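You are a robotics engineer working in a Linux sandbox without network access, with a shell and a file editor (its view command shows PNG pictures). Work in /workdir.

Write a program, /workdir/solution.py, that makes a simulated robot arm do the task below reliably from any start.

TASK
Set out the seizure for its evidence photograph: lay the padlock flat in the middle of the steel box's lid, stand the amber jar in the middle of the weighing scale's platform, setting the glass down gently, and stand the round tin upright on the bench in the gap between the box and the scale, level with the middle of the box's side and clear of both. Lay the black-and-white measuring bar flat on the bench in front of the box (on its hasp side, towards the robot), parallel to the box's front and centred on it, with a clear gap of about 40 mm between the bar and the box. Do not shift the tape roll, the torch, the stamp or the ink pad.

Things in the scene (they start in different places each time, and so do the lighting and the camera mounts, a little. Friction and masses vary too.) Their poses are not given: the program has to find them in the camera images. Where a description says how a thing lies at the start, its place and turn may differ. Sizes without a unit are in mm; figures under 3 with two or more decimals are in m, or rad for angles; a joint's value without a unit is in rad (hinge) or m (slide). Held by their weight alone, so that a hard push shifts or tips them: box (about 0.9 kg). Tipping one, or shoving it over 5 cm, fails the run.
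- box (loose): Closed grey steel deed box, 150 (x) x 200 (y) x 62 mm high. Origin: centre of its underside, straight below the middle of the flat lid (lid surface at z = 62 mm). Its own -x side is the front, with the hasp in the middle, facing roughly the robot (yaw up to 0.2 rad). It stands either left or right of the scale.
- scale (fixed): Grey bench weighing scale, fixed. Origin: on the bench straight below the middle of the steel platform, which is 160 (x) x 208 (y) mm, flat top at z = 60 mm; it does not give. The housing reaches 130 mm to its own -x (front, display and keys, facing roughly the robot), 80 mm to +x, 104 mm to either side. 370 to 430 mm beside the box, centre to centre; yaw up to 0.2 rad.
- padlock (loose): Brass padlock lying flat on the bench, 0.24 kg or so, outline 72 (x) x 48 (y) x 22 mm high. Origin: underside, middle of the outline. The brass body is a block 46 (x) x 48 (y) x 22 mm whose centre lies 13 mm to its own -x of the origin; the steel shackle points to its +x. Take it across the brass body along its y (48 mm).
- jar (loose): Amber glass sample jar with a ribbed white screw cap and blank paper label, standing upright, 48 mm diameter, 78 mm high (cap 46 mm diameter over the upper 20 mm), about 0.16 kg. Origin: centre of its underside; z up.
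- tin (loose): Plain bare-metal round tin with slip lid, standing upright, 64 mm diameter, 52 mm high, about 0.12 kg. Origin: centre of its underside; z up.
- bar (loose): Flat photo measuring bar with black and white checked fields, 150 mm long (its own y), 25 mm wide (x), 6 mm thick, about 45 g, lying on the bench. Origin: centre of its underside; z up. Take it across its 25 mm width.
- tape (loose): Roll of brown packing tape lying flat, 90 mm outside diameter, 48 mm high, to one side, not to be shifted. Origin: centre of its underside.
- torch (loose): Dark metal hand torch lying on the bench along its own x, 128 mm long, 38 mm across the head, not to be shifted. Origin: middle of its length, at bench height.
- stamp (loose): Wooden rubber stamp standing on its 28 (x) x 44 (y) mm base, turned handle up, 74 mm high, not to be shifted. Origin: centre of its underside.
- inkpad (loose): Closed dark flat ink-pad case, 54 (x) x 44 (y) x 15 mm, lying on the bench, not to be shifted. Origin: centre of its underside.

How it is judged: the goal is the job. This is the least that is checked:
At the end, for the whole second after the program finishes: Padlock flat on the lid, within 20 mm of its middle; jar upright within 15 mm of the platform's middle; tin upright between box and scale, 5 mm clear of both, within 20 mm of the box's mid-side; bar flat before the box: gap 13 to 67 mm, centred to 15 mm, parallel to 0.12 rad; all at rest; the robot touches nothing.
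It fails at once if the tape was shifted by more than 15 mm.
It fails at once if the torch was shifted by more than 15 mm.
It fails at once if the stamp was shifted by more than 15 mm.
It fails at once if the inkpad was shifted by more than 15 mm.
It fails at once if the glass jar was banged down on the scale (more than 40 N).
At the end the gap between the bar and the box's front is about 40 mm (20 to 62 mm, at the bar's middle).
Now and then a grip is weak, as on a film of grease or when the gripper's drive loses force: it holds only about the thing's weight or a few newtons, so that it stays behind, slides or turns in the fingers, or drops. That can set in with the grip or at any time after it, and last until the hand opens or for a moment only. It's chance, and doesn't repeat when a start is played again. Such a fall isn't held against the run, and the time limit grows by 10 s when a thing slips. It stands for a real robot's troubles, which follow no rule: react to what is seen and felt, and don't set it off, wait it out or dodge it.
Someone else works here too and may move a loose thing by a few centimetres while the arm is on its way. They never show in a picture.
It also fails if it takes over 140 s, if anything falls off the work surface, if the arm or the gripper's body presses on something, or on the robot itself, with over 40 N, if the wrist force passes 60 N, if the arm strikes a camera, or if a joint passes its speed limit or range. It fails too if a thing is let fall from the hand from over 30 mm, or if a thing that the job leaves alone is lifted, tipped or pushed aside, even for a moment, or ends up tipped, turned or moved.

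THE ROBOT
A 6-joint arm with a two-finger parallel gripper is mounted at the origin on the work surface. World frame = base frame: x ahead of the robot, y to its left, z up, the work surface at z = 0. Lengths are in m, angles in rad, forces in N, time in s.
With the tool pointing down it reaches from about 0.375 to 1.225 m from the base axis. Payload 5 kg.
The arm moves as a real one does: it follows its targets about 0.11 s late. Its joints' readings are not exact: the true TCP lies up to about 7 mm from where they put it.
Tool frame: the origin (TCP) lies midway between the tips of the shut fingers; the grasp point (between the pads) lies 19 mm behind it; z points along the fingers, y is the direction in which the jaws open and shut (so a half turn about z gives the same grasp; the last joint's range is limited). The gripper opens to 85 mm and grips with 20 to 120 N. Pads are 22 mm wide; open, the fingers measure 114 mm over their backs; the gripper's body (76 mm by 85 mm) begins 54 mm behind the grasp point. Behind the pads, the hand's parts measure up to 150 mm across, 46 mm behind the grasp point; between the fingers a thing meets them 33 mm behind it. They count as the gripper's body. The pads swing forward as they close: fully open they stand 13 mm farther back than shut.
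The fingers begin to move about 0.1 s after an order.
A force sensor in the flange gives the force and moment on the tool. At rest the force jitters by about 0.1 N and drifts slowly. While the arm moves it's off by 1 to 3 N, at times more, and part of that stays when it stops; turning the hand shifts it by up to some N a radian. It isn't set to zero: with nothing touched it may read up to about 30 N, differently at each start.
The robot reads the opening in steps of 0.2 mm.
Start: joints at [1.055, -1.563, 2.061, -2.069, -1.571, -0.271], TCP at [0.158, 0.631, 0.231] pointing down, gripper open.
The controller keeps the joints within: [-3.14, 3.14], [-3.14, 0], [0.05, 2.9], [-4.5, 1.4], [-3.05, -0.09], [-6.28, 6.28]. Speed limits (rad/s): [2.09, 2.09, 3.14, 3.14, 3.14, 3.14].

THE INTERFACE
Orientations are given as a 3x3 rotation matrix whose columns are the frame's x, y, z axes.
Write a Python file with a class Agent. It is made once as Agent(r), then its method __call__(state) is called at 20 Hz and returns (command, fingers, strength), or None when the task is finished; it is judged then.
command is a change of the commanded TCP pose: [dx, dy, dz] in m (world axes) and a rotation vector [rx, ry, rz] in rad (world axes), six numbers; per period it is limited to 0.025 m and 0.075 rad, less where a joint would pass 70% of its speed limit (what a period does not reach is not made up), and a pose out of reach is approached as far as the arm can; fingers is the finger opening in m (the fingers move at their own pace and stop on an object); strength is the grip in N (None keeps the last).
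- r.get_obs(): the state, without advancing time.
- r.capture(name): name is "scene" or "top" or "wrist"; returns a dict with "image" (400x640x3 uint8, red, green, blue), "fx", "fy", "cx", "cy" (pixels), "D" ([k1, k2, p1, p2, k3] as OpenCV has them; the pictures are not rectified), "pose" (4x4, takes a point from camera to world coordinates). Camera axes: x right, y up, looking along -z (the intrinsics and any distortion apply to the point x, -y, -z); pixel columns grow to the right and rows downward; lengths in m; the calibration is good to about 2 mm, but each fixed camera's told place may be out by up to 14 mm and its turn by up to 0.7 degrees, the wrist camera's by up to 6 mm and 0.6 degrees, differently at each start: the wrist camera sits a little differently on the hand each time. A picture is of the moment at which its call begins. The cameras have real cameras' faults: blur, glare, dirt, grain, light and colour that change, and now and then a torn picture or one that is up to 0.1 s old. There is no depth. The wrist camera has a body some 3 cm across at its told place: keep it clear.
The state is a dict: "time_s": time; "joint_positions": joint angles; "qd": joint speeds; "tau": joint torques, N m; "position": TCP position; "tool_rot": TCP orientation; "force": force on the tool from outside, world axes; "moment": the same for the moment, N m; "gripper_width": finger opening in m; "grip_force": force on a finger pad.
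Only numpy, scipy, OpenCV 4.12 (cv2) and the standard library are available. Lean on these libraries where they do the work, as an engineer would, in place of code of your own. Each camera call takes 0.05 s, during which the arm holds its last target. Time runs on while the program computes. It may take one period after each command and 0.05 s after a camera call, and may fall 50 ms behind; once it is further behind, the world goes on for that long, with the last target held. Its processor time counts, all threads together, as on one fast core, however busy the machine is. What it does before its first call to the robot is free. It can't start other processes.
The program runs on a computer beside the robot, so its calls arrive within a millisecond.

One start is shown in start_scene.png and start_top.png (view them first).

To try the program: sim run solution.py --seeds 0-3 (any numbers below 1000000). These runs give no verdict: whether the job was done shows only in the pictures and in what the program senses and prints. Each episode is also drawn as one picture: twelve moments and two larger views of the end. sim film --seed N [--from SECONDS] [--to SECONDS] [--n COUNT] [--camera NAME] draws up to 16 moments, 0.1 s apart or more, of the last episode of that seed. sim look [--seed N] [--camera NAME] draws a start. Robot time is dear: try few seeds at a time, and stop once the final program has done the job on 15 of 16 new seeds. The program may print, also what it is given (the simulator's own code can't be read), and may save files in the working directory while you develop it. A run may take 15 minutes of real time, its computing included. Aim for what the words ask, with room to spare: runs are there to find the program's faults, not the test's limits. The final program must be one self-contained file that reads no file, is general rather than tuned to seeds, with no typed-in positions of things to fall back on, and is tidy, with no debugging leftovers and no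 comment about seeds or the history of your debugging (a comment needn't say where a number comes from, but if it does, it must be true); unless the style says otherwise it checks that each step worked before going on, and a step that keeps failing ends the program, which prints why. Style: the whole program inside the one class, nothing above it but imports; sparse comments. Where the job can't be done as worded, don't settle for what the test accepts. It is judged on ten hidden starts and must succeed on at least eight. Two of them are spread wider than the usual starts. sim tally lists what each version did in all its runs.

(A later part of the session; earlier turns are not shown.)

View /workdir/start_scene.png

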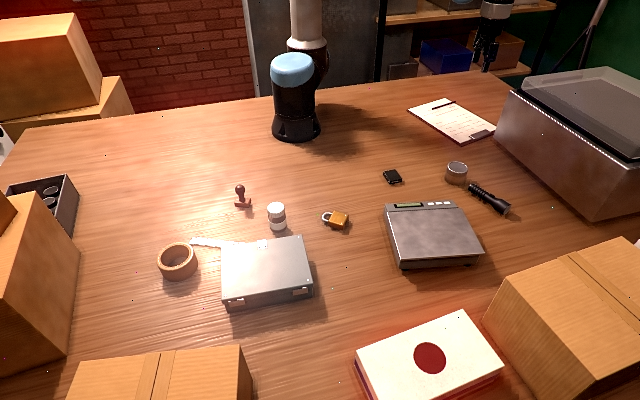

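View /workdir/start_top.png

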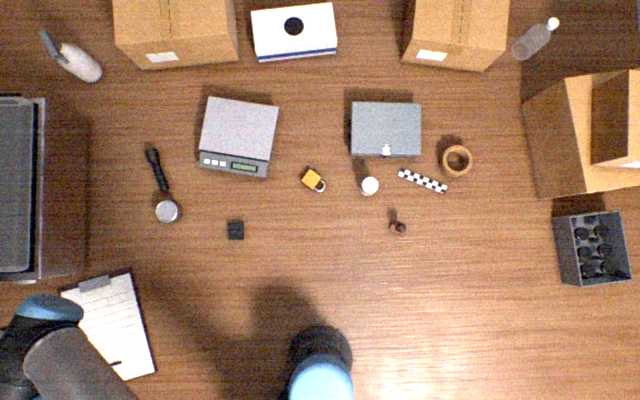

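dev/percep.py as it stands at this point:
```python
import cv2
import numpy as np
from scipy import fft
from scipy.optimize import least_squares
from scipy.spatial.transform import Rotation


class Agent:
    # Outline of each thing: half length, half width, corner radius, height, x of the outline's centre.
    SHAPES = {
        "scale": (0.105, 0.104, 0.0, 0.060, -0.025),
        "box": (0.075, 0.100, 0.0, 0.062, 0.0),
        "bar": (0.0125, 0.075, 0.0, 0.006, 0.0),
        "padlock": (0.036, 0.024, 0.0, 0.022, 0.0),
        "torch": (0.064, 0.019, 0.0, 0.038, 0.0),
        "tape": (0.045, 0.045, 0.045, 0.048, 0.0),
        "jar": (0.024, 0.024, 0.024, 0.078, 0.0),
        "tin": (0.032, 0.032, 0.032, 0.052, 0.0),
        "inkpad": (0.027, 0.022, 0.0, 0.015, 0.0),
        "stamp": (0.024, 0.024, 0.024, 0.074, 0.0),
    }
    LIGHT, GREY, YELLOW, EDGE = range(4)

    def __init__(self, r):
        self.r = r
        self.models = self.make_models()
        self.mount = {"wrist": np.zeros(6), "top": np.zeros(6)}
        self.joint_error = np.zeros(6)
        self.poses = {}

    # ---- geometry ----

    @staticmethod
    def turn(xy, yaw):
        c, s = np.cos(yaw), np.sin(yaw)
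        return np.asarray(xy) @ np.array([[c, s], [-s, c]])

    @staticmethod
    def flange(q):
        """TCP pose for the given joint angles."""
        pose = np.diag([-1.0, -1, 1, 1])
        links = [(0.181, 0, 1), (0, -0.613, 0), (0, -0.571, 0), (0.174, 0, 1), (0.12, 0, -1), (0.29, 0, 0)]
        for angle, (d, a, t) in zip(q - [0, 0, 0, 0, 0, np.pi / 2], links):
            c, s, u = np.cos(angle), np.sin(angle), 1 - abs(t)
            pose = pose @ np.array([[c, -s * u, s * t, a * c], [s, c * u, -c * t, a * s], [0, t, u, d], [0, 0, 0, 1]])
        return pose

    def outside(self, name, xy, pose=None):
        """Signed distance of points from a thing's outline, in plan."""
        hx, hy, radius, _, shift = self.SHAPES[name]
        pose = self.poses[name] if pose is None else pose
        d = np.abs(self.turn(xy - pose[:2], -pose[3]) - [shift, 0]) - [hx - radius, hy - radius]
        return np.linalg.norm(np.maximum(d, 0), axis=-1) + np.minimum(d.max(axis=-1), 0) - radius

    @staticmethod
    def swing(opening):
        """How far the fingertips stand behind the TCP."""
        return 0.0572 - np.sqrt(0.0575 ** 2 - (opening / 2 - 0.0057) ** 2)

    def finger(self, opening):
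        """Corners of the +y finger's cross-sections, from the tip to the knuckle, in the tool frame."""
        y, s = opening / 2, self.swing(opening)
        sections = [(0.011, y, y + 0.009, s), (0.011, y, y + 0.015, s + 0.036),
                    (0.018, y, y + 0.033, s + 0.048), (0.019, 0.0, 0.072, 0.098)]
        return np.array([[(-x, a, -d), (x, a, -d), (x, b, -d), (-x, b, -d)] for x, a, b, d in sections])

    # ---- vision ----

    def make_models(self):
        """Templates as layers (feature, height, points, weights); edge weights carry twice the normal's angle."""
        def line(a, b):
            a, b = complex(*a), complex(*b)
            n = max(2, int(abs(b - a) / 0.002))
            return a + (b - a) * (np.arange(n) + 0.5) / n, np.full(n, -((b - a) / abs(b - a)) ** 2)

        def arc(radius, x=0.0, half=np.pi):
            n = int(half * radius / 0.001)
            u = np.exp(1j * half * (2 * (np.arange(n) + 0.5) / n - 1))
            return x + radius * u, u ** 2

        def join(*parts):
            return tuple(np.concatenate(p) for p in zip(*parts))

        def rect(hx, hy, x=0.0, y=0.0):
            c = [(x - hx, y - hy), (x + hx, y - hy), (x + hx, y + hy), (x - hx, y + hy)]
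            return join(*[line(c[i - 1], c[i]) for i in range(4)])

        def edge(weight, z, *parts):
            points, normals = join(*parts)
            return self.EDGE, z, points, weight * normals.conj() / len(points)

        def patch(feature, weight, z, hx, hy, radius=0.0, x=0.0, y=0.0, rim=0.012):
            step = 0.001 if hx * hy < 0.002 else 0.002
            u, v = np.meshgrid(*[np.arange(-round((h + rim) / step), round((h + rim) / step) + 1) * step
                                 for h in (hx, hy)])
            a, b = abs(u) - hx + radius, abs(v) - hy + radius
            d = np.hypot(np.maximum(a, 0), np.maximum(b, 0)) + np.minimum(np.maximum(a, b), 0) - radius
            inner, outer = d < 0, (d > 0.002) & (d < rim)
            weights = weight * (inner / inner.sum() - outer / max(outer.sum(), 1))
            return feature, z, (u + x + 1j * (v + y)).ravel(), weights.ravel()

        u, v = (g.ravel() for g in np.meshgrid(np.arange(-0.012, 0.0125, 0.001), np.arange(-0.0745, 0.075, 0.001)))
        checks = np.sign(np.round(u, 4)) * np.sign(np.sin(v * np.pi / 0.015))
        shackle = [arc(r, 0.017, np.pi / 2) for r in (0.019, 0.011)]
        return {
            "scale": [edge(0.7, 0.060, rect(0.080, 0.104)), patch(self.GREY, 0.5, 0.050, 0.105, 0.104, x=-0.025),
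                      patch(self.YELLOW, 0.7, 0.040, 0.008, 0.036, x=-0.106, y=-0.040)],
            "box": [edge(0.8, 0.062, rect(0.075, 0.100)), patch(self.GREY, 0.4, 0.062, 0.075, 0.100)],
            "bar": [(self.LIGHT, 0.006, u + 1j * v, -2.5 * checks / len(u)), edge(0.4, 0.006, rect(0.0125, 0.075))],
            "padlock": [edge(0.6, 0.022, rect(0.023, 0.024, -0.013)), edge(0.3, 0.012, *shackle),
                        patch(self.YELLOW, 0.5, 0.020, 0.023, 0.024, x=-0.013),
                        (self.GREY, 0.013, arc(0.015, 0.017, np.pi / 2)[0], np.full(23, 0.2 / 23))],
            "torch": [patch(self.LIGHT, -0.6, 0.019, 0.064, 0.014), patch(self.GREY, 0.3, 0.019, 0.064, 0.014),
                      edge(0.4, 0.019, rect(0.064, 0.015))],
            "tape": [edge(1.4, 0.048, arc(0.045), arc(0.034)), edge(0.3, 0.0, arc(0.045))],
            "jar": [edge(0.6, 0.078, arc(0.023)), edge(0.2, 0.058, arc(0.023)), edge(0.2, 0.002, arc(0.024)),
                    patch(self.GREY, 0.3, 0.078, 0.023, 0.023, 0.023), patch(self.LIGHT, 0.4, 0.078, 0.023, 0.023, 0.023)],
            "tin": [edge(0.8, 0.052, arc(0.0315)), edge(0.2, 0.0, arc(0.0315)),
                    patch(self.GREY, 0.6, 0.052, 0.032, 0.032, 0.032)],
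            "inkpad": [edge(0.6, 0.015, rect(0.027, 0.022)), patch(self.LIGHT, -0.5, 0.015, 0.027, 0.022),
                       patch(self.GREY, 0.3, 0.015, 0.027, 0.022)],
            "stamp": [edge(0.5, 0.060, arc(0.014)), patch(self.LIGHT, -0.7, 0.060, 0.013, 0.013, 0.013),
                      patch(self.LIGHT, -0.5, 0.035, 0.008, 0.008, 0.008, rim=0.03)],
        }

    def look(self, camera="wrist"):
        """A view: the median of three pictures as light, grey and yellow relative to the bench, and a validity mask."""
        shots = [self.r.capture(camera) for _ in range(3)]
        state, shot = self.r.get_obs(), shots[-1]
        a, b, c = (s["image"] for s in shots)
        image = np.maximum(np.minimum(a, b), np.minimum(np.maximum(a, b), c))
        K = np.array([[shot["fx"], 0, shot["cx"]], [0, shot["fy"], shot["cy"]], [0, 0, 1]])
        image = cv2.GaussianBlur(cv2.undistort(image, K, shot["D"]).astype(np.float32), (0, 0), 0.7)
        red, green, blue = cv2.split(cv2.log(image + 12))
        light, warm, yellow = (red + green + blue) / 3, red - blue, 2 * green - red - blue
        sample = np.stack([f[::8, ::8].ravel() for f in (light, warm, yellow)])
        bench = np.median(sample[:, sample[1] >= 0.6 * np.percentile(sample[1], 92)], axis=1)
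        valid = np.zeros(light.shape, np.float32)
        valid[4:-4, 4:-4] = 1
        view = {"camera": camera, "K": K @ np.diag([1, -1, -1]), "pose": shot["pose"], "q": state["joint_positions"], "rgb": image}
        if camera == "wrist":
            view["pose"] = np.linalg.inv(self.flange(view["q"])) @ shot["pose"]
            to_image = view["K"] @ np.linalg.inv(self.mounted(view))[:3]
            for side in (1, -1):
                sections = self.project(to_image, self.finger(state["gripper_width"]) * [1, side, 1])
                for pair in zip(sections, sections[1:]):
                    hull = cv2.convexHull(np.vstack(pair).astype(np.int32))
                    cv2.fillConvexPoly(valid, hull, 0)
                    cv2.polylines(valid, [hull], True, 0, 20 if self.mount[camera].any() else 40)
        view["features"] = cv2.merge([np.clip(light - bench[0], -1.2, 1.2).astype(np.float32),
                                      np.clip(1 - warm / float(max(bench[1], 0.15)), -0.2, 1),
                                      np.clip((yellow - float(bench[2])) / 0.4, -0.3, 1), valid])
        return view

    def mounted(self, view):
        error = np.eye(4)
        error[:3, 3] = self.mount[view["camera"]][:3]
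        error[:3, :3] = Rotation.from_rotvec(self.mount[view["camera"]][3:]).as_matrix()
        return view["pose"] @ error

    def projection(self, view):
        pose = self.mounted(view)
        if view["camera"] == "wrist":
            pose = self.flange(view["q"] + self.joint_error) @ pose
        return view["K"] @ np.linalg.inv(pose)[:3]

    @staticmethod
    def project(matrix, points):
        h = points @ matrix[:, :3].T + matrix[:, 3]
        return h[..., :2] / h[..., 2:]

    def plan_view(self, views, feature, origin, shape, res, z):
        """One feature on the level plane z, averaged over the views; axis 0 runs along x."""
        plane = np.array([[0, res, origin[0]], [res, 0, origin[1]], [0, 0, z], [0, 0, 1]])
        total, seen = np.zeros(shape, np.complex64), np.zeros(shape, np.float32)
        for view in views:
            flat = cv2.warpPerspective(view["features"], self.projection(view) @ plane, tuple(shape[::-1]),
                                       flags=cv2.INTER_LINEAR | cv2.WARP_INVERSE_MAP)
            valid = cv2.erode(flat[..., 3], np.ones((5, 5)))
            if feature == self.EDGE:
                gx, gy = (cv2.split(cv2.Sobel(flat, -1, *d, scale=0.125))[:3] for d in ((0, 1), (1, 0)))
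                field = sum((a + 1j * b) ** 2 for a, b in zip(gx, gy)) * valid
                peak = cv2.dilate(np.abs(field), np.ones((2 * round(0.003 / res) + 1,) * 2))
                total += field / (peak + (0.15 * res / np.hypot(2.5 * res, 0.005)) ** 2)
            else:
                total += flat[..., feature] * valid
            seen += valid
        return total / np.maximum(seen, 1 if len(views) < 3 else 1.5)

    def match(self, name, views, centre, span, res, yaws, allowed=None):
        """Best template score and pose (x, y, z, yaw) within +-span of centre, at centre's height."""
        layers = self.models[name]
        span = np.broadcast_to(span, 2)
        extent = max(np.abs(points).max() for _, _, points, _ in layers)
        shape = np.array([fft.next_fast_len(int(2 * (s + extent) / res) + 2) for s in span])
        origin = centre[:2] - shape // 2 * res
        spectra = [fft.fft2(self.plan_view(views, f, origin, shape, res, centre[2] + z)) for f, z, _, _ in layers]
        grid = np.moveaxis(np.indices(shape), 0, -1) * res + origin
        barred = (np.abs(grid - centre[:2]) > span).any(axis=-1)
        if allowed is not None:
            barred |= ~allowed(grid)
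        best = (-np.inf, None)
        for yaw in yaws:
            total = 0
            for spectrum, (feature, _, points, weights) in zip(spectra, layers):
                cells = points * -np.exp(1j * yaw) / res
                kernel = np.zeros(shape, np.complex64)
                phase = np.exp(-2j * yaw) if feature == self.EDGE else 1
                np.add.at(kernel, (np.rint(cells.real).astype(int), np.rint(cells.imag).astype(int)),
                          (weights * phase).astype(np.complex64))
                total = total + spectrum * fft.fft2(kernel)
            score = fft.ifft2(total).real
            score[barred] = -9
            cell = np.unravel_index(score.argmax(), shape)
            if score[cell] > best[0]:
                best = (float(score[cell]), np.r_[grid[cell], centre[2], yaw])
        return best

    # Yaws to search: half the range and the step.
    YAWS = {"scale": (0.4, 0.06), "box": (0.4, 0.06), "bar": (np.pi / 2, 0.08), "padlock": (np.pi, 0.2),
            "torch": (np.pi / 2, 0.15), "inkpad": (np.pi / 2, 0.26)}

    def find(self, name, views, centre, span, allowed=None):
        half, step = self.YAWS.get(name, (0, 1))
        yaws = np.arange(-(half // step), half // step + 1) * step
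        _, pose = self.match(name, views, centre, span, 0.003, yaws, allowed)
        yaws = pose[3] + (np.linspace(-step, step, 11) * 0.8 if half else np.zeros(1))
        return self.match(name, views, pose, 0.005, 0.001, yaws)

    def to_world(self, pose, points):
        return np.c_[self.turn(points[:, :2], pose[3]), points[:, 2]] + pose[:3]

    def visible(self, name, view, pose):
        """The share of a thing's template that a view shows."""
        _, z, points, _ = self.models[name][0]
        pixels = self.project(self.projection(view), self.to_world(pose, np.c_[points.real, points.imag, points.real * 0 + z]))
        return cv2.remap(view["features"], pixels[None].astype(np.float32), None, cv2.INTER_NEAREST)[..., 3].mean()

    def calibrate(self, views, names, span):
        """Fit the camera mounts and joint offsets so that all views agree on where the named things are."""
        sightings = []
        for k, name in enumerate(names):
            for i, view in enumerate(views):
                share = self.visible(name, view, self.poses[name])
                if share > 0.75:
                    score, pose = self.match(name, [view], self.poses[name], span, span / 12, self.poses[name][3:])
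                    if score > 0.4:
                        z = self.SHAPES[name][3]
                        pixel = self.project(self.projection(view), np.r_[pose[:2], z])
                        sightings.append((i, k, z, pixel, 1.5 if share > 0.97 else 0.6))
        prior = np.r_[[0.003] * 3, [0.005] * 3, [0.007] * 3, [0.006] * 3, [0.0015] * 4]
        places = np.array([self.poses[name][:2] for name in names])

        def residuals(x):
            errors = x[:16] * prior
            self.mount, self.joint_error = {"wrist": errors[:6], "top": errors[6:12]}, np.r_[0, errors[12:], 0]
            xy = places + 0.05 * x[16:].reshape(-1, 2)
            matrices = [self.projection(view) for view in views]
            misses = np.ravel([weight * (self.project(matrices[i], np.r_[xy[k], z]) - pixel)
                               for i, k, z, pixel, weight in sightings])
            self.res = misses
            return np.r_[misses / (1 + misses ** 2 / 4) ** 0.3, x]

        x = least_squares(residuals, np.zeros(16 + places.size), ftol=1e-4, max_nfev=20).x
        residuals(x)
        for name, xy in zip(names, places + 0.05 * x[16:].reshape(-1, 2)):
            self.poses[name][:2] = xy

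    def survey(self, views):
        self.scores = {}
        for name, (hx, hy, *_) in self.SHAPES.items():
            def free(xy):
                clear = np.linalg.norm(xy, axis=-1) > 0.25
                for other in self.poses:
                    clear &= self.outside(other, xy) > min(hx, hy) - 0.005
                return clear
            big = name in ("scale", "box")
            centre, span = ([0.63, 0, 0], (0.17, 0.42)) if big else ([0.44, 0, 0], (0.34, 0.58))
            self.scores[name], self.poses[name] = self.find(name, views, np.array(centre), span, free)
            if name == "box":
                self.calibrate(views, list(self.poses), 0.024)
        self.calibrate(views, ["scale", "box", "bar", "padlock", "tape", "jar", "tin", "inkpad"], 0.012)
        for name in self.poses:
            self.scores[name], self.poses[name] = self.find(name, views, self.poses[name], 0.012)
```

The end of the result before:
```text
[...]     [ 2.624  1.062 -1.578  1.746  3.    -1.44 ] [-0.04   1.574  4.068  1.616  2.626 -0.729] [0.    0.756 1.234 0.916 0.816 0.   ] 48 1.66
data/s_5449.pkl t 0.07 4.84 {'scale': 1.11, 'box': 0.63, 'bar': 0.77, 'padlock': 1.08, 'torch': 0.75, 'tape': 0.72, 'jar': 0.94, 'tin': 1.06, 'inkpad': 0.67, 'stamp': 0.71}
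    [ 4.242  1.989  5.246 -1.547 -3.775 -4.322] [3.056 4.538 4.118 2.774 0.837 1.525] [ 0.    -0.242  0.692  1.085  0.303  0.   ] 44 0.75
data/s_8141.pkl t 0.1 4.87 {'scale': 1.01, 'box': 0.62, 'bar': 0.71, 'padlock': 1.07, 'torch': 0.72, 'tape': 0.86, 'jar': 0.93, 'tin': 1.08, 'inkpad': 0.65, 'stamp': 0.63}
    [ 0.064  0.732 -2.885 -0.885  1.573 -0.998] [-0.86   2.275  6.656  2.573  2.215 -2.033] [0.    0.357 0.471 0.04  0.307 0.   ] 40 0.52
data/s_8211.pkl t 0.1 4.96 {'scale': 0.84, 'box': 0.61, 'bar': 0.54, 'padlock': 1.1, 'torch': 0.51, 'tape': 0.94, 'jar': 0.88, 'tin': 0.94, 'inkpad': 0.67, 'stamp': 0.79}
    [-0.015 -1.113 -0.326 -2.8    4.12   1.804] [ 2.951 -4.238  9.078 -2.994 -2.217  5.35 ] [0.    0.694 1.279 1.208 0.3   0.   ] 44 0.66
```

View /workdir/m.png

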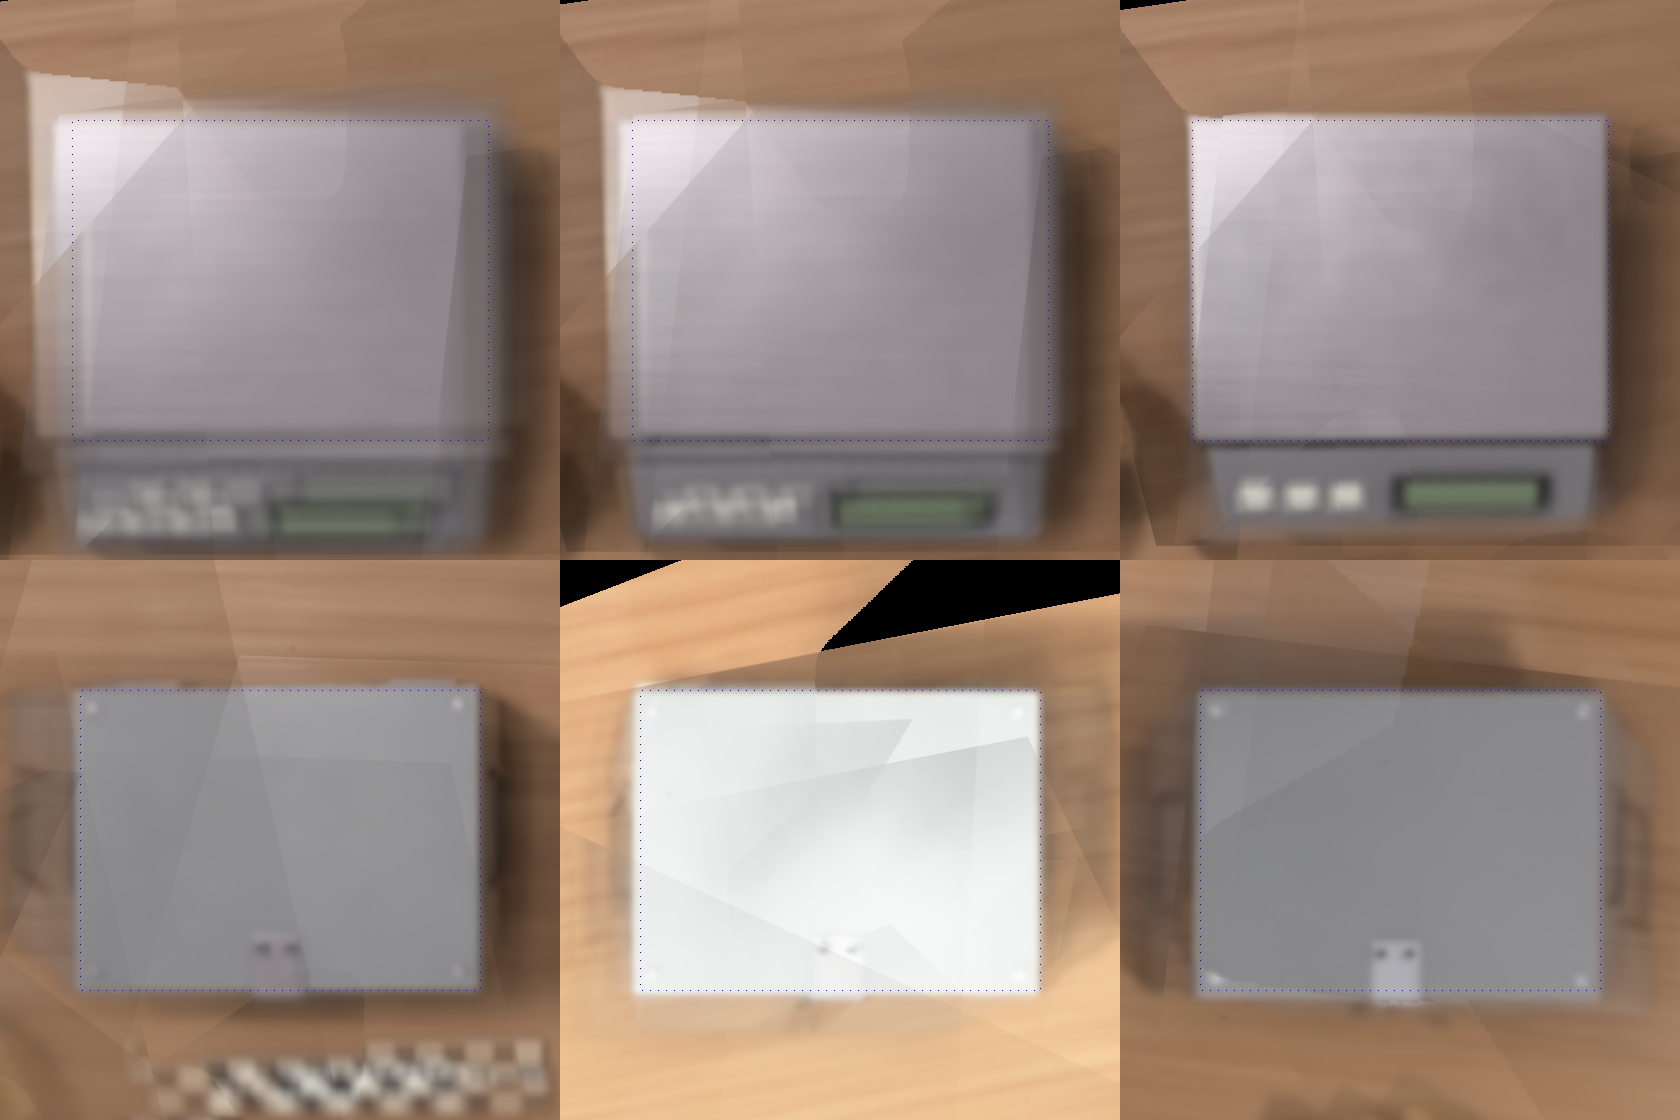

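```bash
cd /workdir; cat > solution.py <<'E'
import cv2
import numpy as np
from scipy import fft
from scipy.optimize import least_squares
from scipy.spatial.transform import Rotation


class Agent:
    """Sets out the padlock, jar, tin and bar for the evidence photograph.

    A thing's pose is (x, y, z of its underside, yaw). A hand pose is (x, y, z, yaw, tilt about x, tilt about y).
    The steps are generators that yield one command per control period.
    """

    PERIOD = 0.05
    TIME_LIMIT = 140.0
    JOBS = ("padlock", "jar", "tin", "bar")
    BAR_GAP = 0.040
    # Half length, half width, corner radius, height, x of the outline's centre.
    SHAPES = {
        "scale": (0.105, 0.104, 0.0, 0.060, -0.025),
        "box": (0.075, 0.100, 0.0, 0.062, 0.0),
        "bar": (0.0125, 0.075, 0.0, 0.006, 0.0),
        "padlock": (0.036, 0.024, 0.0, 0.022, 0.0),
        "torch": (0.064, 0.019, 0.0, 0.038, 0.0),
        "tape": (0.045, 0.045, 0.045, 0.048, 0.0),
        "jar": (0.024, 0.024, 0.024, 0.078, 0.0),
        "tin": (0.032, 0.032, 0.032, 0.052, 0.0),
        "inkpad": (0.027, 0.022, 0.0, 0.015, 0.0),
        "stamp": (0.024, 0.024, 0.024, 0.074, 0.0),
    }
    # Width in the jaws, TCP height above the underside, grip strength.
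    GRIPS = {"padlock": (0.048, 0.002, 45), "jar": (0.048, 0.037, 30), "tin": (0.064, 0.018, 30), "bar": (0.025, 0.001, 30)}
    # Yaws to search: half the range and the step.
    YAWS = {"scale": (0.4, 0.06), "box": (0.4, 0.06), "bar": (np.pi / 2, 0.08), "padlock": (np.pi, 0.2),
            "torch": (np.pi / 2, 0.15), "inkpad": (np.pi / 2, 0.26)}
    MIN_SCORE = {"scale": 0.6, "box": 0.35, "bar": 0.4, "padlock": 0.55, "torch": 0.3, "tape": 0.5, "jar": 0.45,
                 "tin": 0.5, "inkpad": 0.3, "stamp": 0.35}
    SURVEY = ((0.44, 0.44, np.pi / 2), (0.50, 0.19, np.pi / 2), (0.61, 0.0, 0.0), (0.50, -0.19, -np.pi / 2),
              (0.44, -0.44, -np.pi / 2))
    LIGHT, GREY, YELLOW, EDGE = range(4)

    def __init__(self, r):
        cv2.setNumThreads(1)
        self.models = self.make_models()
        self.mount = {"wrist": np.zeros(6), "top": np.zeros(6)}
        self.joint_error = np.zeros(6)
        self.poses = {}
        self.held = None
        self.opening, self.strength = 0.085, 30
        self.r = r
        self.state = r.get_obs()
        self.forces = [self.state["force"]]
        self.command = self.flange(self.state["joint_positions"])
        self.at = np.r_[self.command[:3, 3], np.arctan2(self.command[1, 0], self.command[0, 0]), 0, 0]
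        self.steps = self.job()

    def __call__(self, state):
        self.state = state
        self.forces = self.forces[-15:] + [state["force"]]
        try:
            return next(self.steps), self.opening, self.strength
        except StopIteration:
            print("Done: all four things are in place.")
        except RuntimeError as reason:
            print("Stopped:", reason)
        return None

    # ---- the job ----

    def job(self):
        yield from self.survey()
        tries = dict.fromkeys(self.JOBS, 0)
        checked = False
        while True:
            todo = [name for name in self.JOBS if not self.in_place(name)]
            if not todo:
                if checked:
                    return
                yield from self.inspect()
                checked = True
                continue
            room = {name: min(self.plan_grasp(name)[0], self.room_at_goal(name), 0.005) for name in todo}
            name = max(todo, key=room.get)
            tries[name] += 1
            if tries[name] > 5:
                raise RuntimeError(f"the {name} is still not in place after five tries")
            if self.state["time_s"] > self.TIME_LIMIT - 14:
                raise RuntimeError(f"no time is left to move the {name}")
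            checked = False
            hold = yield from self.pick(name)
            if hold is not None:
                yield from self.place(name, hold)

    def survey(self):
        views = [self.look("top")]
        self.opening = 0.004
        for height, shift in ((0.41, 0.0), (0.34, -0.05)):
            for x, y, yaw in self.SURVEY[::-1 if shift else 1]:
                yield from self.move([[x + shift, y, height, yaw, 0, 0]])
                views.append(self.look())
            missing = self.find_all(views)
            if not missing:
                return
        if set(missing) & {"box", "scale", *self.JOBS}:
            raise RuntimeError("could not find the " + ", ".join(missing))

    def inspect(self):
        """Look at the finished layout once more, from well above it."""
        box, scale = self.poses["box"], self.poses["scale"]
        centre = 0.65 * box[:2] + 0.35 * scale[:2] + [0.02, 0]
        yield from self.travel(np.r_[centre, 0.33, self.nearest(0.0, np.pi), 0, 0])
        self.opening = 0.085
        view = self.look()
        self.update_neighbours(view, ["box"])
        for name in self.JOBS:
            if self.visible(name, view, self.poses[name]) > 0.8 and not self.relocate(name, [view], 0.05):
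                yield from self.search(name)

    def goal(self, name):
        """Where a thing belongs; the bar's yaw is the only one that matters."""
        box, scale = self.poses["box"], self.poses["scale"]
        if name == "padlock":
            return box + [0, 0, self.SHAPES["box"][3], 0]
        if name == "jar":
            return scale + [0, 0, self.SHAPES["scale"][3], 0]
        if name == "bar":
            ahead = self.SHAPES["box"][0] + self.BAR_GAP + self.SHAPES["bar"][0]
            return box + np.r_[self.turn([-ahead, 0], box[3]), 0, 0]
        side = np.sign(scale[1] - box[1])
        line = box[:2] + self.turn(np.outer(np.arange(0.1, 0.35, 0.001), [0, side]), box[3])
        middle = np.minimum(self.outside("box", line), self.outside("scale", line))[:150].argmax()
        return np.r_[line[middle], 0, 0]

    def in_place(self, name):
        pose, goal = self.poses[name], self.goal(name)
        limit = 0.008 if name in ("jar", "bar") else 0.011
        skew = abs(np.sin(pose[3] - goal[3])) if name == "bar" else 0
        return np.linalg.norm(pose[:3] - goal[:3]) < limit and skew < 0.06

    def room_at_goal(self, name):
        goal = self.goal(name)
        others = [n for n in self.poses if n not in (name, "box", "scale")]
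        return self.clearance(self.footprint(name, goal), others) - 0.015

    def pick(self, name):
        """Take hold of a thing and lift it; returns its pose relative to the hand, or None."""
        width, _, self.strength = self.GRIPS[name]
        height = self.SHAPES[name][3]
        self.opening = 0.085
        _, grasp, _ = self.plan_grasp(name)
        yield from self.travel(np.r_[grasp[:2], max(self.poses[name][2] + height + 0.07, 0.11), grasp[3:]])
        for attempt in range(5):
            before = self.poses[name]
            view = self.look()
            if not self.relocate(name, [view], 0.06):
                yield from self.search(name)
                return None
            if attempt == 0:
                self.update_neighbours(view, self.near(name, 0.1))
            room, grasp, opening = self.plan_grasp(name)
            if attempt and np.linalg.norm(self.poses[name][:2] - before[:2]) < 0.006 and abs(grasp[3] - self.at[3]) < 0.2:
                break
            hover = np.r_[grasp[:2], self.poses[name][2] + max(height, 0.03) + 0.012, grasp[3:]]
            while self.hand_room(hover, 0.085, name) < 0.015:
                hover[2] += 0.005
            top = max(self.at[2], hover[2] + 0.03 * (attempt > 0))
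            yield from self.move([np.r_[self.at[:2], top, self.at[3:]], np.r_[hover[:2], top, hover[3:]], hover], 0.2)
        else:
            return None
        if room < -0.002:
            raise RuntimeError(f"there is no room for the fingers around the {name}")
        self.opening = opening
        yield from self.move([np.r_[grasp[:2], self.at[2], grasp[3:]]])
        yield from self.fingers()
        touched = yield from self.descend(grasp[2] + 0.008, 0.05, 7)
        if not touched and name == "bar":
            # The bar is thinner than the arm is accurate, so feel for the surface that it lies on.
            if (yield from self.descend(grasp[2] - 0.012, 0.015, 4)):
                grasp[2] = self.at[2] + self.swing(opening) - self.swing(width) + 0.0008
                yield from self.move([grasp])
        elif not touched:
            touched = yield from self.descend(grasp[2], 0.02, 5)
            if touched and self.at[2] < grasp[2] + 0.004:
                touched = False
                yield from self.move([self.at + [0, 0, 0.005, 0, 0, 0]])
        if not touched:
            self.opening = 0.0
            yield from self.fingers()
            if abs(self.state["gripper_width"] - width) < 0.005:
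                self.held = name
                pose = self.poses[name]
                along = self.turn(pose[:2] - self.at[:2], -self.at[3])[0]
                return np.array([along, 0, pose[2] - self.at[2], pose[3] - self.at[3]])
            self.opening = min(0.085, max(opening, self.state["gripper_width"] + 0.01))
            yield from self.fingers()
        yield from self.rise()
        return None

    def place(self, name, hold):
        """Carry the held thing to its goal, or out of the way while that is taken, and set it down."""
        spot = self.goal(name) if self.room_at_goal(name) > -0.012 else self.parking_spot(name)
        release, opening = self.plan_release(name, hold, spot)
        above = [0, 0, 0.03, 0, 0, 0]
        arrived = yield from self.carry(name, hold, release + above)
        if arrived and np.allclose(spot, self.goal(name)) and self.update_neighbours(self.look(), ["box"]):
            spot = self.goal(name)
            release, opening = self.plan_release(name, hold, spot)
            arrived = yield from self.carry(name, hold, release + above)
        if arrived:
            arrived = yield from self.descend(release[2] - 0.012, 0.016, 4)
            if arrived:
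                yield from self.move([self.at + [0, 0, 0.0003, 0, 0, 0]])
        if not arrived and self.holding():
            raise RuntimeError(f"the {name} could not be set down")
        self.held = None
        self.poses[name] = np.r_[self.at[:2] + self.turn(hold[:2], self.at[3]), spot[2], self.at[3] + hold[3]]
        if arrived:
            self.opening = opening
            yield from self.fingers()
        yield from self.rise(spot[2] + self.SHAPES[name][3] + 0.08)
        self.opening = 0.085
        yield from self.fingers()
        if not self.relocate(name, [self.look()], 0.06):
            yield from self.search(name)

    def search(self, name):
        """Find a thing that is not where it was expected, looking further afield each time."""
        x, y = self.poses[name][:2]
        reach = max(1, 0.45 / np.hypot(x, y))
        yaw = self.at[3]
        views = []
        for turn in (0, -np.copysign(1.3, yaw)):
            yield from self.travel(np.array([x * reach, y * reach, 0.3, yaw + turn, 0, 0]))
            views.append(self.look())
        if self.relocate(name, views, 0.2):
            return
        for x, y, yaw in self.SURVEY:
            yield from self.move([[x, y, 0.41, yaw, 0, 0]])
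            views.append(self.look())
        self.poses[name][:2] = 0.5, 0
        if not self.relocate(name, views, (0.38, 0.6)):
            raise RuntimeError(f"the {name} cannot be found")

    # ---- planning ----

    def plan_grasp(self, name):
        """The best grasp: room around the hand, hand pose and opening."""
        pose = self.poses[name]
        width, depth, _ = self.GRIPS[name]
        if name == "bar":
            yaws, spots = pose[3] + np.pi / 2 + np.pi * np.arange(-3, 4), [(0, y, 0) for y in (0, -0.02, 0.02, -0.045, 0.045)]
        elif name == "padlock":
            yaws, spots = pose[3] + np.pi * np.arange(-3, 4), [(-0.010, 0, 0), (-0.010, 0, 0.006)]
        else:
            yaws, spots = self.at[3] + np.arange(-6, 7) * np.pi / 12, [(0, 0, 0), (0, 0, 0.012)]
        options = []
        for yaw in yaws[(abs(yaws) < 4.4) & (abs(yaws - self.at[3]) < 3.3)]:
            for spot in spots:
                hand = np.r_[self.to_world(pose, np.array([spot]))[0] + [0, 0, depth], yaw, 0, 0]
                for slack in (0.022, 0.015, 0.010):
                    opening = min(0.085, width + slack)
                    room = self.hand_room(hand, opening, name)
                    merit = (min(room, 0.012) + 0.5 * min(room, slack / 2) + 0.1 * min(room, 0.03)
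                             - 0.1 * np.linalg.norm(np.subtract(spot, spots[0])) - 0.001 * abs(yaw - self.at[3]))
                    options.append((merit, room, hand, opening))
        return max(options, key=lambda option: option[0])[1:]

    def plan_release(self, name, hold, spot):
        """Hand pose and opening for letting go. With the bar the hand leans away from the box to clear it."""
        width = self.GRIPS[name][0]
        step = {"bar": np.pi, "padlock": np.pi / 2}.get(name, np.pi / 12)
        yaws = spot[3] - hold[3] + step * np.arange(-60, 61)
        options = []
        for yaw in yaws[(abs(yaws) < 4.4) & (abs(yaws - self.at[3]) < 1.7 + (abs(self.at[3]) > 2.7) * 1.6)]:
            for lean in (0, 0.12, 0.2, 0.28) if name == "bar" else (0,):
                hand = np.r_[spot[:2] - self.turn(hold[:2], yaw), spot[2] - hold[2] + 0.02 * lean, yaw,
                             self.turn([0, -lean], spot[3])]
                for slack in (0.010,) if name == "bar" else (0.02, 0.01):
                    room = self.hand_room(hand, width + slack, name, spot[2])
                    merit = min(room, 0.012) + 0.1 * min(room, 0.03) + 0.1 * slack - 0.02 * lean - 0.001 * abs(yaw - self.at[3])
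                    options.append((merit, hand, width + slack))
        return max(options, key=lambda option: option[0])[1:]

    def parking_spot(self, name):
        """The nearest place on the bench that is clear of all things and all goals."""
        pose = self.poses[name]
        grid = np.mgrid[0.25:0.6:0.02, -0.4:0.4:0.02].reshape(2, -1).T
        room = np.min([self.outside(n, grid) for n in self.poses if n != name]
                      + [self.outside(n, grid, self.goal(n)) for n in self.JOBS], axis=0)
        free = grid[(room > max(self.SHAPES[name][:2]) + 0.04) & (np.linalg.norm(grid, axis=1) > 0.42)]
        if not len(free):
            raise RuntimeError(f"the place for the {name} is taken and there is nowhere to put it meanwhile")
        return np.r_[free[np.linalg.norm(free - pose[:2], axis=1).argmin()], 0, pose[3]]

    def near(self, name, distance):
        return [n for n in self.poses if n not in (name, "scale") and self.outside(n, self.poses[name][:2]) < distance]

    def nearest(self, yaw, period):
        """The equivalent yaw that the wrist reaches soonest."""
        yaws = yaw + period * np.arange(-3, 4)
        yaws = yaws[abs(yaws) < 4.4]
        return yaws[abs(yaws - self.at[3]).argmin()]

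    def hand_room(self, hand, opening, name, floor=None):
        """Distance from the hand to everything but the named thing and what it stands on."""
        sections = self.finger(opening)
        sections = np.concatenate([sections, (sections + np.roll(sections, 1, axis=1)) / 2], axis=1)
        points = np.linspace(sections[:-1], sections[1:], 5).reshape(-1, 3)
        points = np.vstack([points, [(x, y, -0.073) for x in (-0.038, 0.038) for y in (0, 0.02, 0.043)]])
        matrix = self.hand_matrix(hand)
        points = np.vstack([points, points * [1, -1, 1]]) @ matrix[:3, :3].T + matrix[:3, 3]
        floor = self.poses[name][2] if floor is None else floor
        return self.clearance(points, [n for n in self.poses if n != name and self.top(n) > floor + 0.003
                                       and self.outside(n, hand[:2]) < 0.15])

    def clearance(self, points, names):
        room = 1.0
        for name in names:
            # The box's hasp and handles stand proud of its outline.
            across = self.outside(name, points[:, :2]) - 0.008 * (name == "box")
            over = points[:, 2] - self.top(name)
            room = min(room, np.where((across > 0) & (over > 0), np.hypot(across, over), np.maximum(across, over)).min())
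        return room

    def top(self, name):
        return self.poses[name][2] + self.SHAPES[name][3]

    def footprint(self, name, pose):
        hx, hy = self.SHAPES[name][:2]
        points = self.to_world(pose, np.mgrid[-hx:hx:9j, -hy:hy:15j, 0:1].reshape(3, -1).T)
        return points[self.outside(name, points[:, :2], pose) < 0.001]

    # ---- motion ----

    def step(self, hand):
        """Command one period's motion towards a hand pose."""
        self.at = np.array(hand, float)
        target = self.hand_matrix(self.at)
        shift = target[:3, 3] - self.command[:3, 3]
        spin = Rotation.from_matrix(target[:3, :3] @ self.command[:3, :3].T).as_rotvec()
        shift *= 0.024 / max(0.024, np.linalg.norm(shift))
        spin *= 0.074 / max(0.074, np.linalg.norm(spin))
        self.command[:3, 3] += shift
        self.command[:3, :3] = Rotation.from_rotvec(spin).as_matrix() @ self.command[:3, :3]
        return np.r_[shift, spin]

    def actual(self):
        return self.flange(self.state["joint_positions"] + self.joint_error)

    def settle(self):
        """Wait until the arm is at rest, and count the commanded pose afresh from there."""
        for count in range(20):
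            yield self.step(self.at)
            if count >= 3 and np.abs(self.state["qd"]).max() < 0.008:
                break
        self.command = self.actual()

    def move(self, waypoints, speed=0.4):
        """Follow the waypoints with rounded corners; False if the hand hit something or lost its load."""
        path = np.vstack([self.at, waypoints])
        legs = np.diff(path, axis=0)
        times = np.maximum(np.linalg.norm(legs[:, :3], axis=1) / speed, np.linalg.norm(legs[:, 3:], axis=1) / 1.35)
        times = np.r_[0, np.cumsum(times + 1e-6)]
        ramp = int(np.clip(times[-1] / self.PERIOD * 2, 1, 6))
        ticks = np.arange(2 - ramp, times[-1] / self.PERIOD + ramp) * self.PERIOD
        samples = np.array([np.convolve(np.interp(ticks, times, axis), np.ones(ramp) / ramp, "valid") for axis in path.T])
        clear = True
        for hand in samples.T:
            yield self.step(hand)
            blocked = np.linalg.norm(self.forces[-1] - np.median(self.forces, axis=0)) > 20 and self.at[2] < 0.25
            if blocked or (self.held and not self.holding()):
                self.at[:3] = self.actual()[:3, 3]
                clear = False
                break
        yield from self.settle()
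        return clear

    def arc(self, hand, bulge=0.0):
        """Hand poses from here to there, curving round the robot's base."""
        share = np.linspace(0, 1, 40)[:, None]
        path = self.at + share * (hand - self.at)
        radius, angle = (np.linspace(f(*self.at[1::-1]), f(*hand[1::-1]), 40) for f in (np.hypot, np.arctan2))
        radius += bulge * np.sin(np.pi * share[:, 0])
        path[:, 0], path[:, 1] = radius * np.cos(angle), radius * np.sin(angle)
        return path

    def travel(self, hand):
        """Move the empty hand over the tops of all things."""
        safe = max(self.top(name) for name in self.poses) + 0.03
        path = self.arc(hand)
        path[:, 2] = np.maximum(path[:, 2], safe)
        if not (yield from self.move(np.vstack([path, hand]))):
            raise RuntimeError("the hand ran into something")

    def carry(self, name, hold, hand):
        """Carry the held thing low, so that a slip is a short fall, going round things or else over them."""
        reach = max(self.SHAPES[name][:2]) + abs(hold[0]) + 0.04
        span = np.linalg.norm(hand[:2] - self.at[:2])
        routes = []
        for bulge in np.array([0, -0.15, 0.15, -0.3, 0.3]) * span:
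            path = self.arc(hand, bulge)
            along = np.r_[0, np.cumsum(np.linalg.norm(np.diff(path[:, :2], axis=0), axis=1))]
            floor, risk = np.zeros(len(path)), 0.0
            for other in self.poses:
                if other != name:
                    distance = self.outside(other, path[:, :2])
                    close = distance < min(reach, max(distance[-1] - 0.005, 0.0) + 1.0 * (distance[-1] < 0) + 1.0 * (distance[-1] > reach))
                    floor = np.maximum(floor, close * self.top(other))
                    risk += close.mean() * along[-1] * (1 if other in ("box", "scale") else 4)
            path[:, 2] = (floor - 0.8 * np.abs(along - along[:, None])).max(axis=1) + 0.03 - hold[2]
            routes.append((along[-1] + risk + 10 * (np.linalg.norm(path[1:-1, :2], axis=1).min() < 0.39), path))
        path = min(routes, key=lambda route: route[0])[1]
        return (yield from self.move(path[:1], 0.12)) and (yield from self.move(np.vstack([path, hand]), 0.22))

    def descend(self, z, speed, limit):
        """Go straight down to height z; True if a force of `limit` stopped the hand."""
        rest = np.mean(self.forces[-2:], axis=0)
        lag = 3
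        while lag and not (self.held and not self.holding()):
            lag -= self.at[2] <= z
            yield self.step(np.r_[self.at[:2], max(z, self.at[2] - speed * self.PERIOD), self.at[3:]])
            if self.forces[-1][2] - rest[2] > limit:
                self.at[2] = self.actual()[2, 3]
                for _ in range(3):
                    yield self.step(self.at)
                return True
        return False

    def rise(self, z=0.0):
        """Go straight up out of the layout, then bring the hand upright."""
        clear = np.r_[self.at[:2], max(z, self.at[2], 0.12), self.at[3:]]
        yield from self.move([clear, clear * [1, 1, 1, 1, 0, 0]], 0.25)

    def fingers(self):
        """Wait until the fingers have arrived or stopped on something."""
        widths = []
        while len(widths) < 30 and abs(self.state["gripper_width"] - self.opening) > 0.001:
            yield self.step(self.at)
            widths.append(self.state["gripper_width"])
            if len(widths) > 5 and np.ptp(widths[-4:]) < 0.0005:
                break

    def holding(self):
        return self.state["gripper_width"] > self.GRIPS[self.held][0] - 0.012

E
python3 - <<'E'
s=open('/workdir/dev/percep.py').read()
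s=s[s.index("    # ---- geometry ----"):]
s=s.replace('''    def outside(self''','''    @staticmethod
    def hand_matrix(hand):
        c, s = np.cos(hand[3]), np.sin(hand[3])
        pose = np.eye(4)
        pose[:3, :3] = Rotation.from_rotvec([hand[4], hand[5], 0]).as_matrix() @ [[c, s, 0], [s, -c, 0], [0, 0, -1]]
        pose[:3, 3] = hand[:3]
        return pose

    def to_world(self, pose, points):
        return np.c_[self.turn(points[:, :2], pose[3]), points[:, 2]] + pose[:3]

    def outside(self''',1)
a=s.rindex("    def to_world"); b=s.index("    def visible"); s=s[:a]+s[b:]
a=s.index("    # Yaws to search"); b=s.index("    def find("); s=s[:a]+s[b:]
s=s.replace(', "rgb": image','').replace("            self.res = misses\n","")
s=s.replace("0.7, 0.040, 0.008, 0.036, x=-0.106, y=-0.040","0.7, 0.056, 0.007, 0.034, x=-0.107, y=-0.035")
s=s.replace("0.5, 0.050, 0.105","0.5, 0.057, 0.105").replace("rect(0.075, 0.100)","rect(0.0765, 0.1015)")
s=s[:s.index("    def survey")]+'''    def find_all(self, views):
        """Locate all things and calibrate on them; returns the names of those not clearly seen."""
        self.poses = {}
        for name in self.SHAPES:
            centre, span = ([0.63, 0, 0], (0.17, 0.42)) if name in ("scale", "box") else ([0.44, 0, 0], (0.34, 0.58))
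            _, self.poses[name] = self.find(name, views, np.array(centre), span, self.vacant(name, None))
            if name == "box":
                self.calibrate(views, ["scale", "box"], 0.024)
        self.calibrate(views, ["scale", "box", "bar", "padlock", "tape", "jar", "tin", "inkpad"], 0.012)
        missing = []
        for name, pose in self.poses.items():
            score, self.poses[name] = self.refine(name, views, pose)
            if score < self.MIN_SCORE[name]:
                missing.append(name)
        return missing

    def vacant(self, name, support):
        """A test for the places where a thing could lie, on the given support or else on the bench."""
        def test(xy):
            free = np.linalg.norm(xy, axis=-1) > 0.25 if support is None else self.outside(support, xy) < 0
            for other in self.poses:
                if other not in (name, support) and (self.poses[other][2] > 0) == (support is not None):
                    free &= self.outside(other, xy) > min(self.SHAPES[name][:2]) - 0.008
            return free
        return test

    def relocate(self, name, views, span):
        """Find a thing again within `span` of where it was, on the bench, the box or the scale."""
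        centre = self.poses[name][:2]
        score, pose = max((self.find(name, views, np.r_[centre, self.top(support) if support else 0], span,
                                     self.vacant(name, support))
                           for support in (None, "box", "scale")
                           if support is None or self.outside(support, centre) < np.max(span)), key=lambda found: found[0])
        if score > self.MIN_SCORE[name]:
            self.poses[name] = pose
        return score > self.MIN_SCORE[name]

    def update_neighbours(self, view, names):
        """Notice things that someone has moved; True if any was."""
        moved = False
        for name in names:
            old = self.poses[name]
            if self.visible(name, view, old) > (0.3 if name == "box" else 0.7):
                score, pose = self.find(name, [view], old, 0.05)
                if score > max(self.MIN_SCORE[name], self.refine(name, [view], old)[0] + 0.15):
                    self.poses[name], moved = pose, True
        return moved
'''
a=s.index("    def find("); b=s.index("    def visible")
s=s[:a]+'''    def find(self, name, views, centre, span, allowed=None):
        half, step = self.YAWS.get(name, (0, 1))
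        yaws = np.arange(-round(half / step), round(half / step) + 1) * step
        score, pose = self.match(name, views, centre, span, 0.003, yaws, allowed)
        return self.refine(name, views, pose) if score > 0 else (score, pose)

    def refine(self, name, views, pose):
        offsets = np.linspace(-0.8, 0.8, 11) * self.YAWS[name][1] if name in self.YAWS else np.zeros(1)
        return self.match(name, views, pose, 0.005, 0.0015 if name in ("box", "scale") else 0.001, pose[3] + offsets)

'''+s[b:]
open('/workdir/solution.py','a').write(s)
E
cat > dev/wrap.py <<'E'

import pickle, time, os
np.set_printoptions(precision=4,suppress=True,linewidth=200)
Base=Agent
class Agent(Base):
    def __init__(s,r):
        s.L=[];s.V=[];s.shots=[]
        class R:
            def capture(_,n):
                c=r.capture(n); s.shots.append(c); return c
            def get_obs(_): return r.get_obs()
        Base.__init__(s,R()); s.tag=int(abs(s.state['force'][0])*1000); s.txt=[]; print('tag',s.tag)
    def P(s,*a):
        s.txt.append(f"{s.state['time_s']:.2f} "+' '.join(str(np.round(x,4)) if isinstance(x,(float,np.floating)) else str(x) for x in a))
    def __call__(s,st):
        try: o=Base.__call__(s,st)
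        except Exception:
            import traceback; print(traceback.format_exc()); o=None
        s.L.append((st,s.at.copy(),s.opening,s.held,s.actual()[:3,3]))
        if o is None:
            for n in s.JOBS:
                if n in s.poses: s.P('END',n,(s.poses[n]-s.goal(n)))
            open(f'runs/{s.tag}.txt','w').write('\n'.join(s.txt)+'\n')
            pickle.dump((s.L,s.V,s.mount,s.joint_error),open(f'runs/{s.tag}.pkl','wb'))
        return o
    def look(s,camera='wrist'):
        v=Base.look(s,camera); st=s.r.get_obs()
        s.V.append(dict(shots=s.shots[-3:],st=st,name=camera,poses={k:p.copy() for k,p in s.poses.items()},held=s.held)); s.P('look',len(s.V)-1,s.at); return v
    def find(s,name,views,centre,span,allowed=None):
        o=Base.find(s,name,views,centre,span,allowed); s.P('   find',name,o[0],o[1],'d',(o[1][:2]-centre[:2])*1000); return o
    def find_all(s,v):
        o=Base.find_all(s,v); s.P('missing',o,s.mount['wrist']*1000,s.joint_error*1000); return o
    def plan_grasp(s,n):
        o=Base.plan_grasp(s,n); s.P('   grasp',n,*o); return o
    def plan_release(s,n,*a):
        o=Base.plan_release(s,n,*a); s.P('   release',n,*o); return o
    def descend(s,z,v,l):
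        o=yield from Base.descend(s,z,v,l); s.P('descend',z,v,'touch',o,s.at[2]); return o
    def pick(s,n):
        s.P('PICK',n); o=yield from Base.pick(s,n); s.P('picked',n,o,s.state['gripper_width'],s.state['grip_force']); return o
    def search(s,n):
        s.P('SEARCH',n); yield from Base.search(s,n)
    def move(s,*a):
        o=yield from Base.move(s,*a)
        if not o: s.P('MOVE STOPPED',s.at,s.state['gripper_width'])
        return o
E
cat > dev/run.sh <<'E'
cd /workdir; mkdir -p runs; cat solution.py dev/wrap.py > dev/logged.py; sim run dev/logged.py --seeds $1 | grep -v '^  printed'
E
sh dev/run.sh 0; cat runs/*.txt
```

```text
seed 0: ran (48.13 s, 3.68 s of it while the program computed)
  peaks (forces smoothed over 0.04 s; joint_speed as a share of its limit): {'wrist_N': 19.89, 'joint_speed': 0.43}
    tag 8373
    Stopped: the jar cannot be found
seed 0 drawn, picture: /workdir/pics/film_14_0.png
1 run
0.00 look 0 [0.1575 0.6306 0.2313 1.326  0.     0.    ]
1.60 look 1 [0.44   0.44   0.41   1.5708 0.     0.    ]
2.90 look 2 [0.5    0.19   0.41   1.5708 0.     0.    ]
4.75 look 3 [0.61 0.   0.41 0.   0.   0.  ]
6.60 look 4 [ 0.5    -0.19    0.41   -1.5708  0.      0.    ]
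7.85 look 5 [ 0.44   -0.44    0.41   -1.5708  0.      0.    ]
7.85    find scale 0.9738 [ 0.6435 -0.2805  0.      0.0888] d [  13.5 -280.5]
7.85    find box 0.5857 [ 0.6345  0.099   0.     -0.1896] d [ 4.5 99. ]
7.85    find bar 0.4511 [ 0.398  -0.363   0.      0.8384] d [ -42. -363.]
7.85    find padlock 0.945 [ 0.429  0.166  0.    -1.032] d [-11. 166.]
7.85    find torch 0.6707 [0.576 0.456 0.    0.174] d [136. 456.]
7.85    find tape 0.8183 [ 0.529 -0.476  0.     0.   ] d [  89. -476.]
7.85    find jar 0.7739 [ 0.462 -0.157  0.     0.   ] d [  22. -157.]
7.85    find tin 1.0028 [0.304 0.324 0.    0.   ] d [-136.  324.]
7.85    find inkpad 0.6334 [0.249  0.16   0.     0.1248] d [-191.  160.]
7.85    find stamp 0.5916 [ 0.248 -0.172  0.     0.   ] d [-192. -172.]
7.85 missing [] [ 1.582   2.4487  0.118   2.8693 -0.7032 -3.5369] [ 0.      0.3744  0.581   0.4751 -0.346   0.    ]
7.85    grasp padlock 0.0909 [ 0.4214  0.1746  0.002  -1.032   0.      0.    ] 0.07
7.85    grasp jar 0.0356 [ 0.4604 -0.1562  0.037  -1.309   0.      0.    ] 0.07
7.85    grasp tin 0.1272 [ 0.3014  0.3225  0.018  -1.5708  0.      0.    ] 0.085
7.85    grasp bar 0.0661 [ 0.3977 -0.3638  0.001  -0.7324  0.      0.    ] 0.047
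7.85 PICK padlock
7.85    grasp padlock 0.0909 [ 0.4214  0.1746  0.002  -1.032   0.      0.    ] 0.07
12.91 look 6 [ 0.4214  0.1746  0.11   -1.032   0.      0.    ]
12.91    find padlock 0.8178 [ 0.4245  0.163   0.     -1.    ] d [-2. -3.]
12.91    grasp padlock 0.0889 [ 0.4191  0.1714  0.002  -1.      0.      0.    ] 0.07
13.97 look 7 [ 0.4191  0.1714  0.042  -1.      0.      0.    ]
13.97    find padlock 0.7629 [ 0.4245  0.164   0.     -1.032 ] d [0. 1.]
13.97    grasp padlock 0.0889 [ 0.4194  0.1726  0.002  -1.032   0.      0.    ] 0.07
15.27 descend 0.01 0.05 touch False 0.01
15.82 descend 0.002 0.02 touch False 0.002
16.27 picked padlock [ 0.01   0.    -0.002  0.   ] 0.0471 46.9787
16.27    release padlock [ 0.6407  0.1093  0.064  -1.7604  0.      0.    ] 0.068
18.72 look 8 [ 0.6407  0.1093  0.094  -1.7604  0.      0.    ]
18.72    find box 0.3234 [ 0.6328  0.08    0.     -0.2016] d [ -6.  -19.5]
20.98 descend 0.052 0.016 touch True 0.0656
22.68 look 9 [ 0.6407  0.1093  0.164  -1.7604  0.      0.    ]
22.68    find padlock -9.0 [ 0.5128 -0.0265  0.     -3.2   ] d [-126. -126.]
22.68    find padlock 1.1002 [ 0.6368  0.0995  0.062  -1.736 ] d [-2.  0.]
22.68    grasp jar 0.028 [ 0.4604 -0.1562  0.037  -1.4986  0.      0.    ] 0.07
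22.68    grasp tin 0.1296 [ 0.3014  0.3225  0.018  -1.7604  0.      0.    ] 0.085
22.68    grasp bar 0.0661 [ 0.3977 -0.3638  0.001  -0.7324  0.      0.    ] 0.047
22.68 PICK jar
22.68    grasp jar 0.028 [ 0.4604 -0.1562  0.037  -1.4986  0.      0.    ] 0.07
24.27 look 10 [ 0.4604 -0.1562  0.148  -1.4986  0.      0.    ]
24.27    find jar 0.6252 [ 0.4584 -0.1552  0.      0.    ] d [-2.  1.]
24.27    find jar -0.029 [ 0.5204 -0.2132  0.06    0.    ] d [ 60. -57.]
24.27    grasp jar 0.0292 [ 0.4584 -0.1552  0.037  -1.4986  0.      0.    ] 0.07
25.23 look 11 [ 0.4584 -0.1552  0.09   -1.4986  0.      0.    ]
25.23    find jar 0.634 [ 0.4574 -0.1552  0.      0.    ] d [-1.  0.]
25.23    grasp jar 0.0293 [ 0.4574 -0.1552  0.037  -1.4986  0.      0.    ] 0.07
26.68 descend 0.045 0.05 touch False 0.045
27.23 descend 0.037 0.02 touch False 0.037
27.68 picked jar [ 0.      0.     -0.037   1.4986] 0.0471 29.8158
27.68    release jar [ 0.6455 -0.284   0.097  -1.4098  0.      0.    ] 0.068
30.43 look 12 [ 0.6455 -0.284   0.127  -1.4098  0.      0.    ]
32.62 descend 0.085 0.016 touch True 0.0987
34.42 look 13 [ 0.6455 -0.284   0.218  -1.4098  0.      0.    ]
34.42    find jar -9.0 [ 0.5345 -0.395   0.      0.    ] d [-111. -111.]
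34.42    find jar 0.2854 [ 0.6745 -0.246   0.06    0.    ] d [29. 38.]
34.42 SEARCH jar
35.33 look 14 [ 0.6455 -0.284   0.3    -1.4098  0.      0.    ]
36.98 look 15 [ 0.6455 -0.284   0.3    -0.1098  0.      0.    ]
36.98    find jar 0.2037 [ 0.4765 -0.387   0.      0.    ] d [-169. -103.]
36.98    find jar 0.2285 [ 0.6905 -0.359   0.06    0.    ] d [ 45. -75.]
39.60 look 16 [0.44   0.44   0.41   1.5708 0.     0.    ]
40.90 look 17 [0.5    0.19   0.41   1.5708 0.     0.    ]
42.75 look 18 [0.61 0.   0.41 0.   0.   0.  ]
44.60 look 19 [ 0.5    -0.19    0.41   -1.5708  0.      0.    ]
45.90 look 20 [ 0.44   -0.44    0.41   -1.5708  0.      0.    ]
45.90    find jar 0.2381 [0.265 0.57  0.    0.   ] d [-235.  570.]
45.90    find jar 0.2013 [0.588 0.026 0.062 0.   ] d [88. 26.]
45.90    find jar 0.2331 [ 0.647 -0.288  0.06   0.   ] d [ 147. -288.]
45.90 END padlock [-0.002  -0.      0.     -1.5464]
45.90 END jar [-0.1455  0.284   0.     -0.    ]
45.90 END tin [-0.301   0.4125  0.      0.    ]
45.90 END bar [-0.1159 -0.4873  0.      1.028 ]
```

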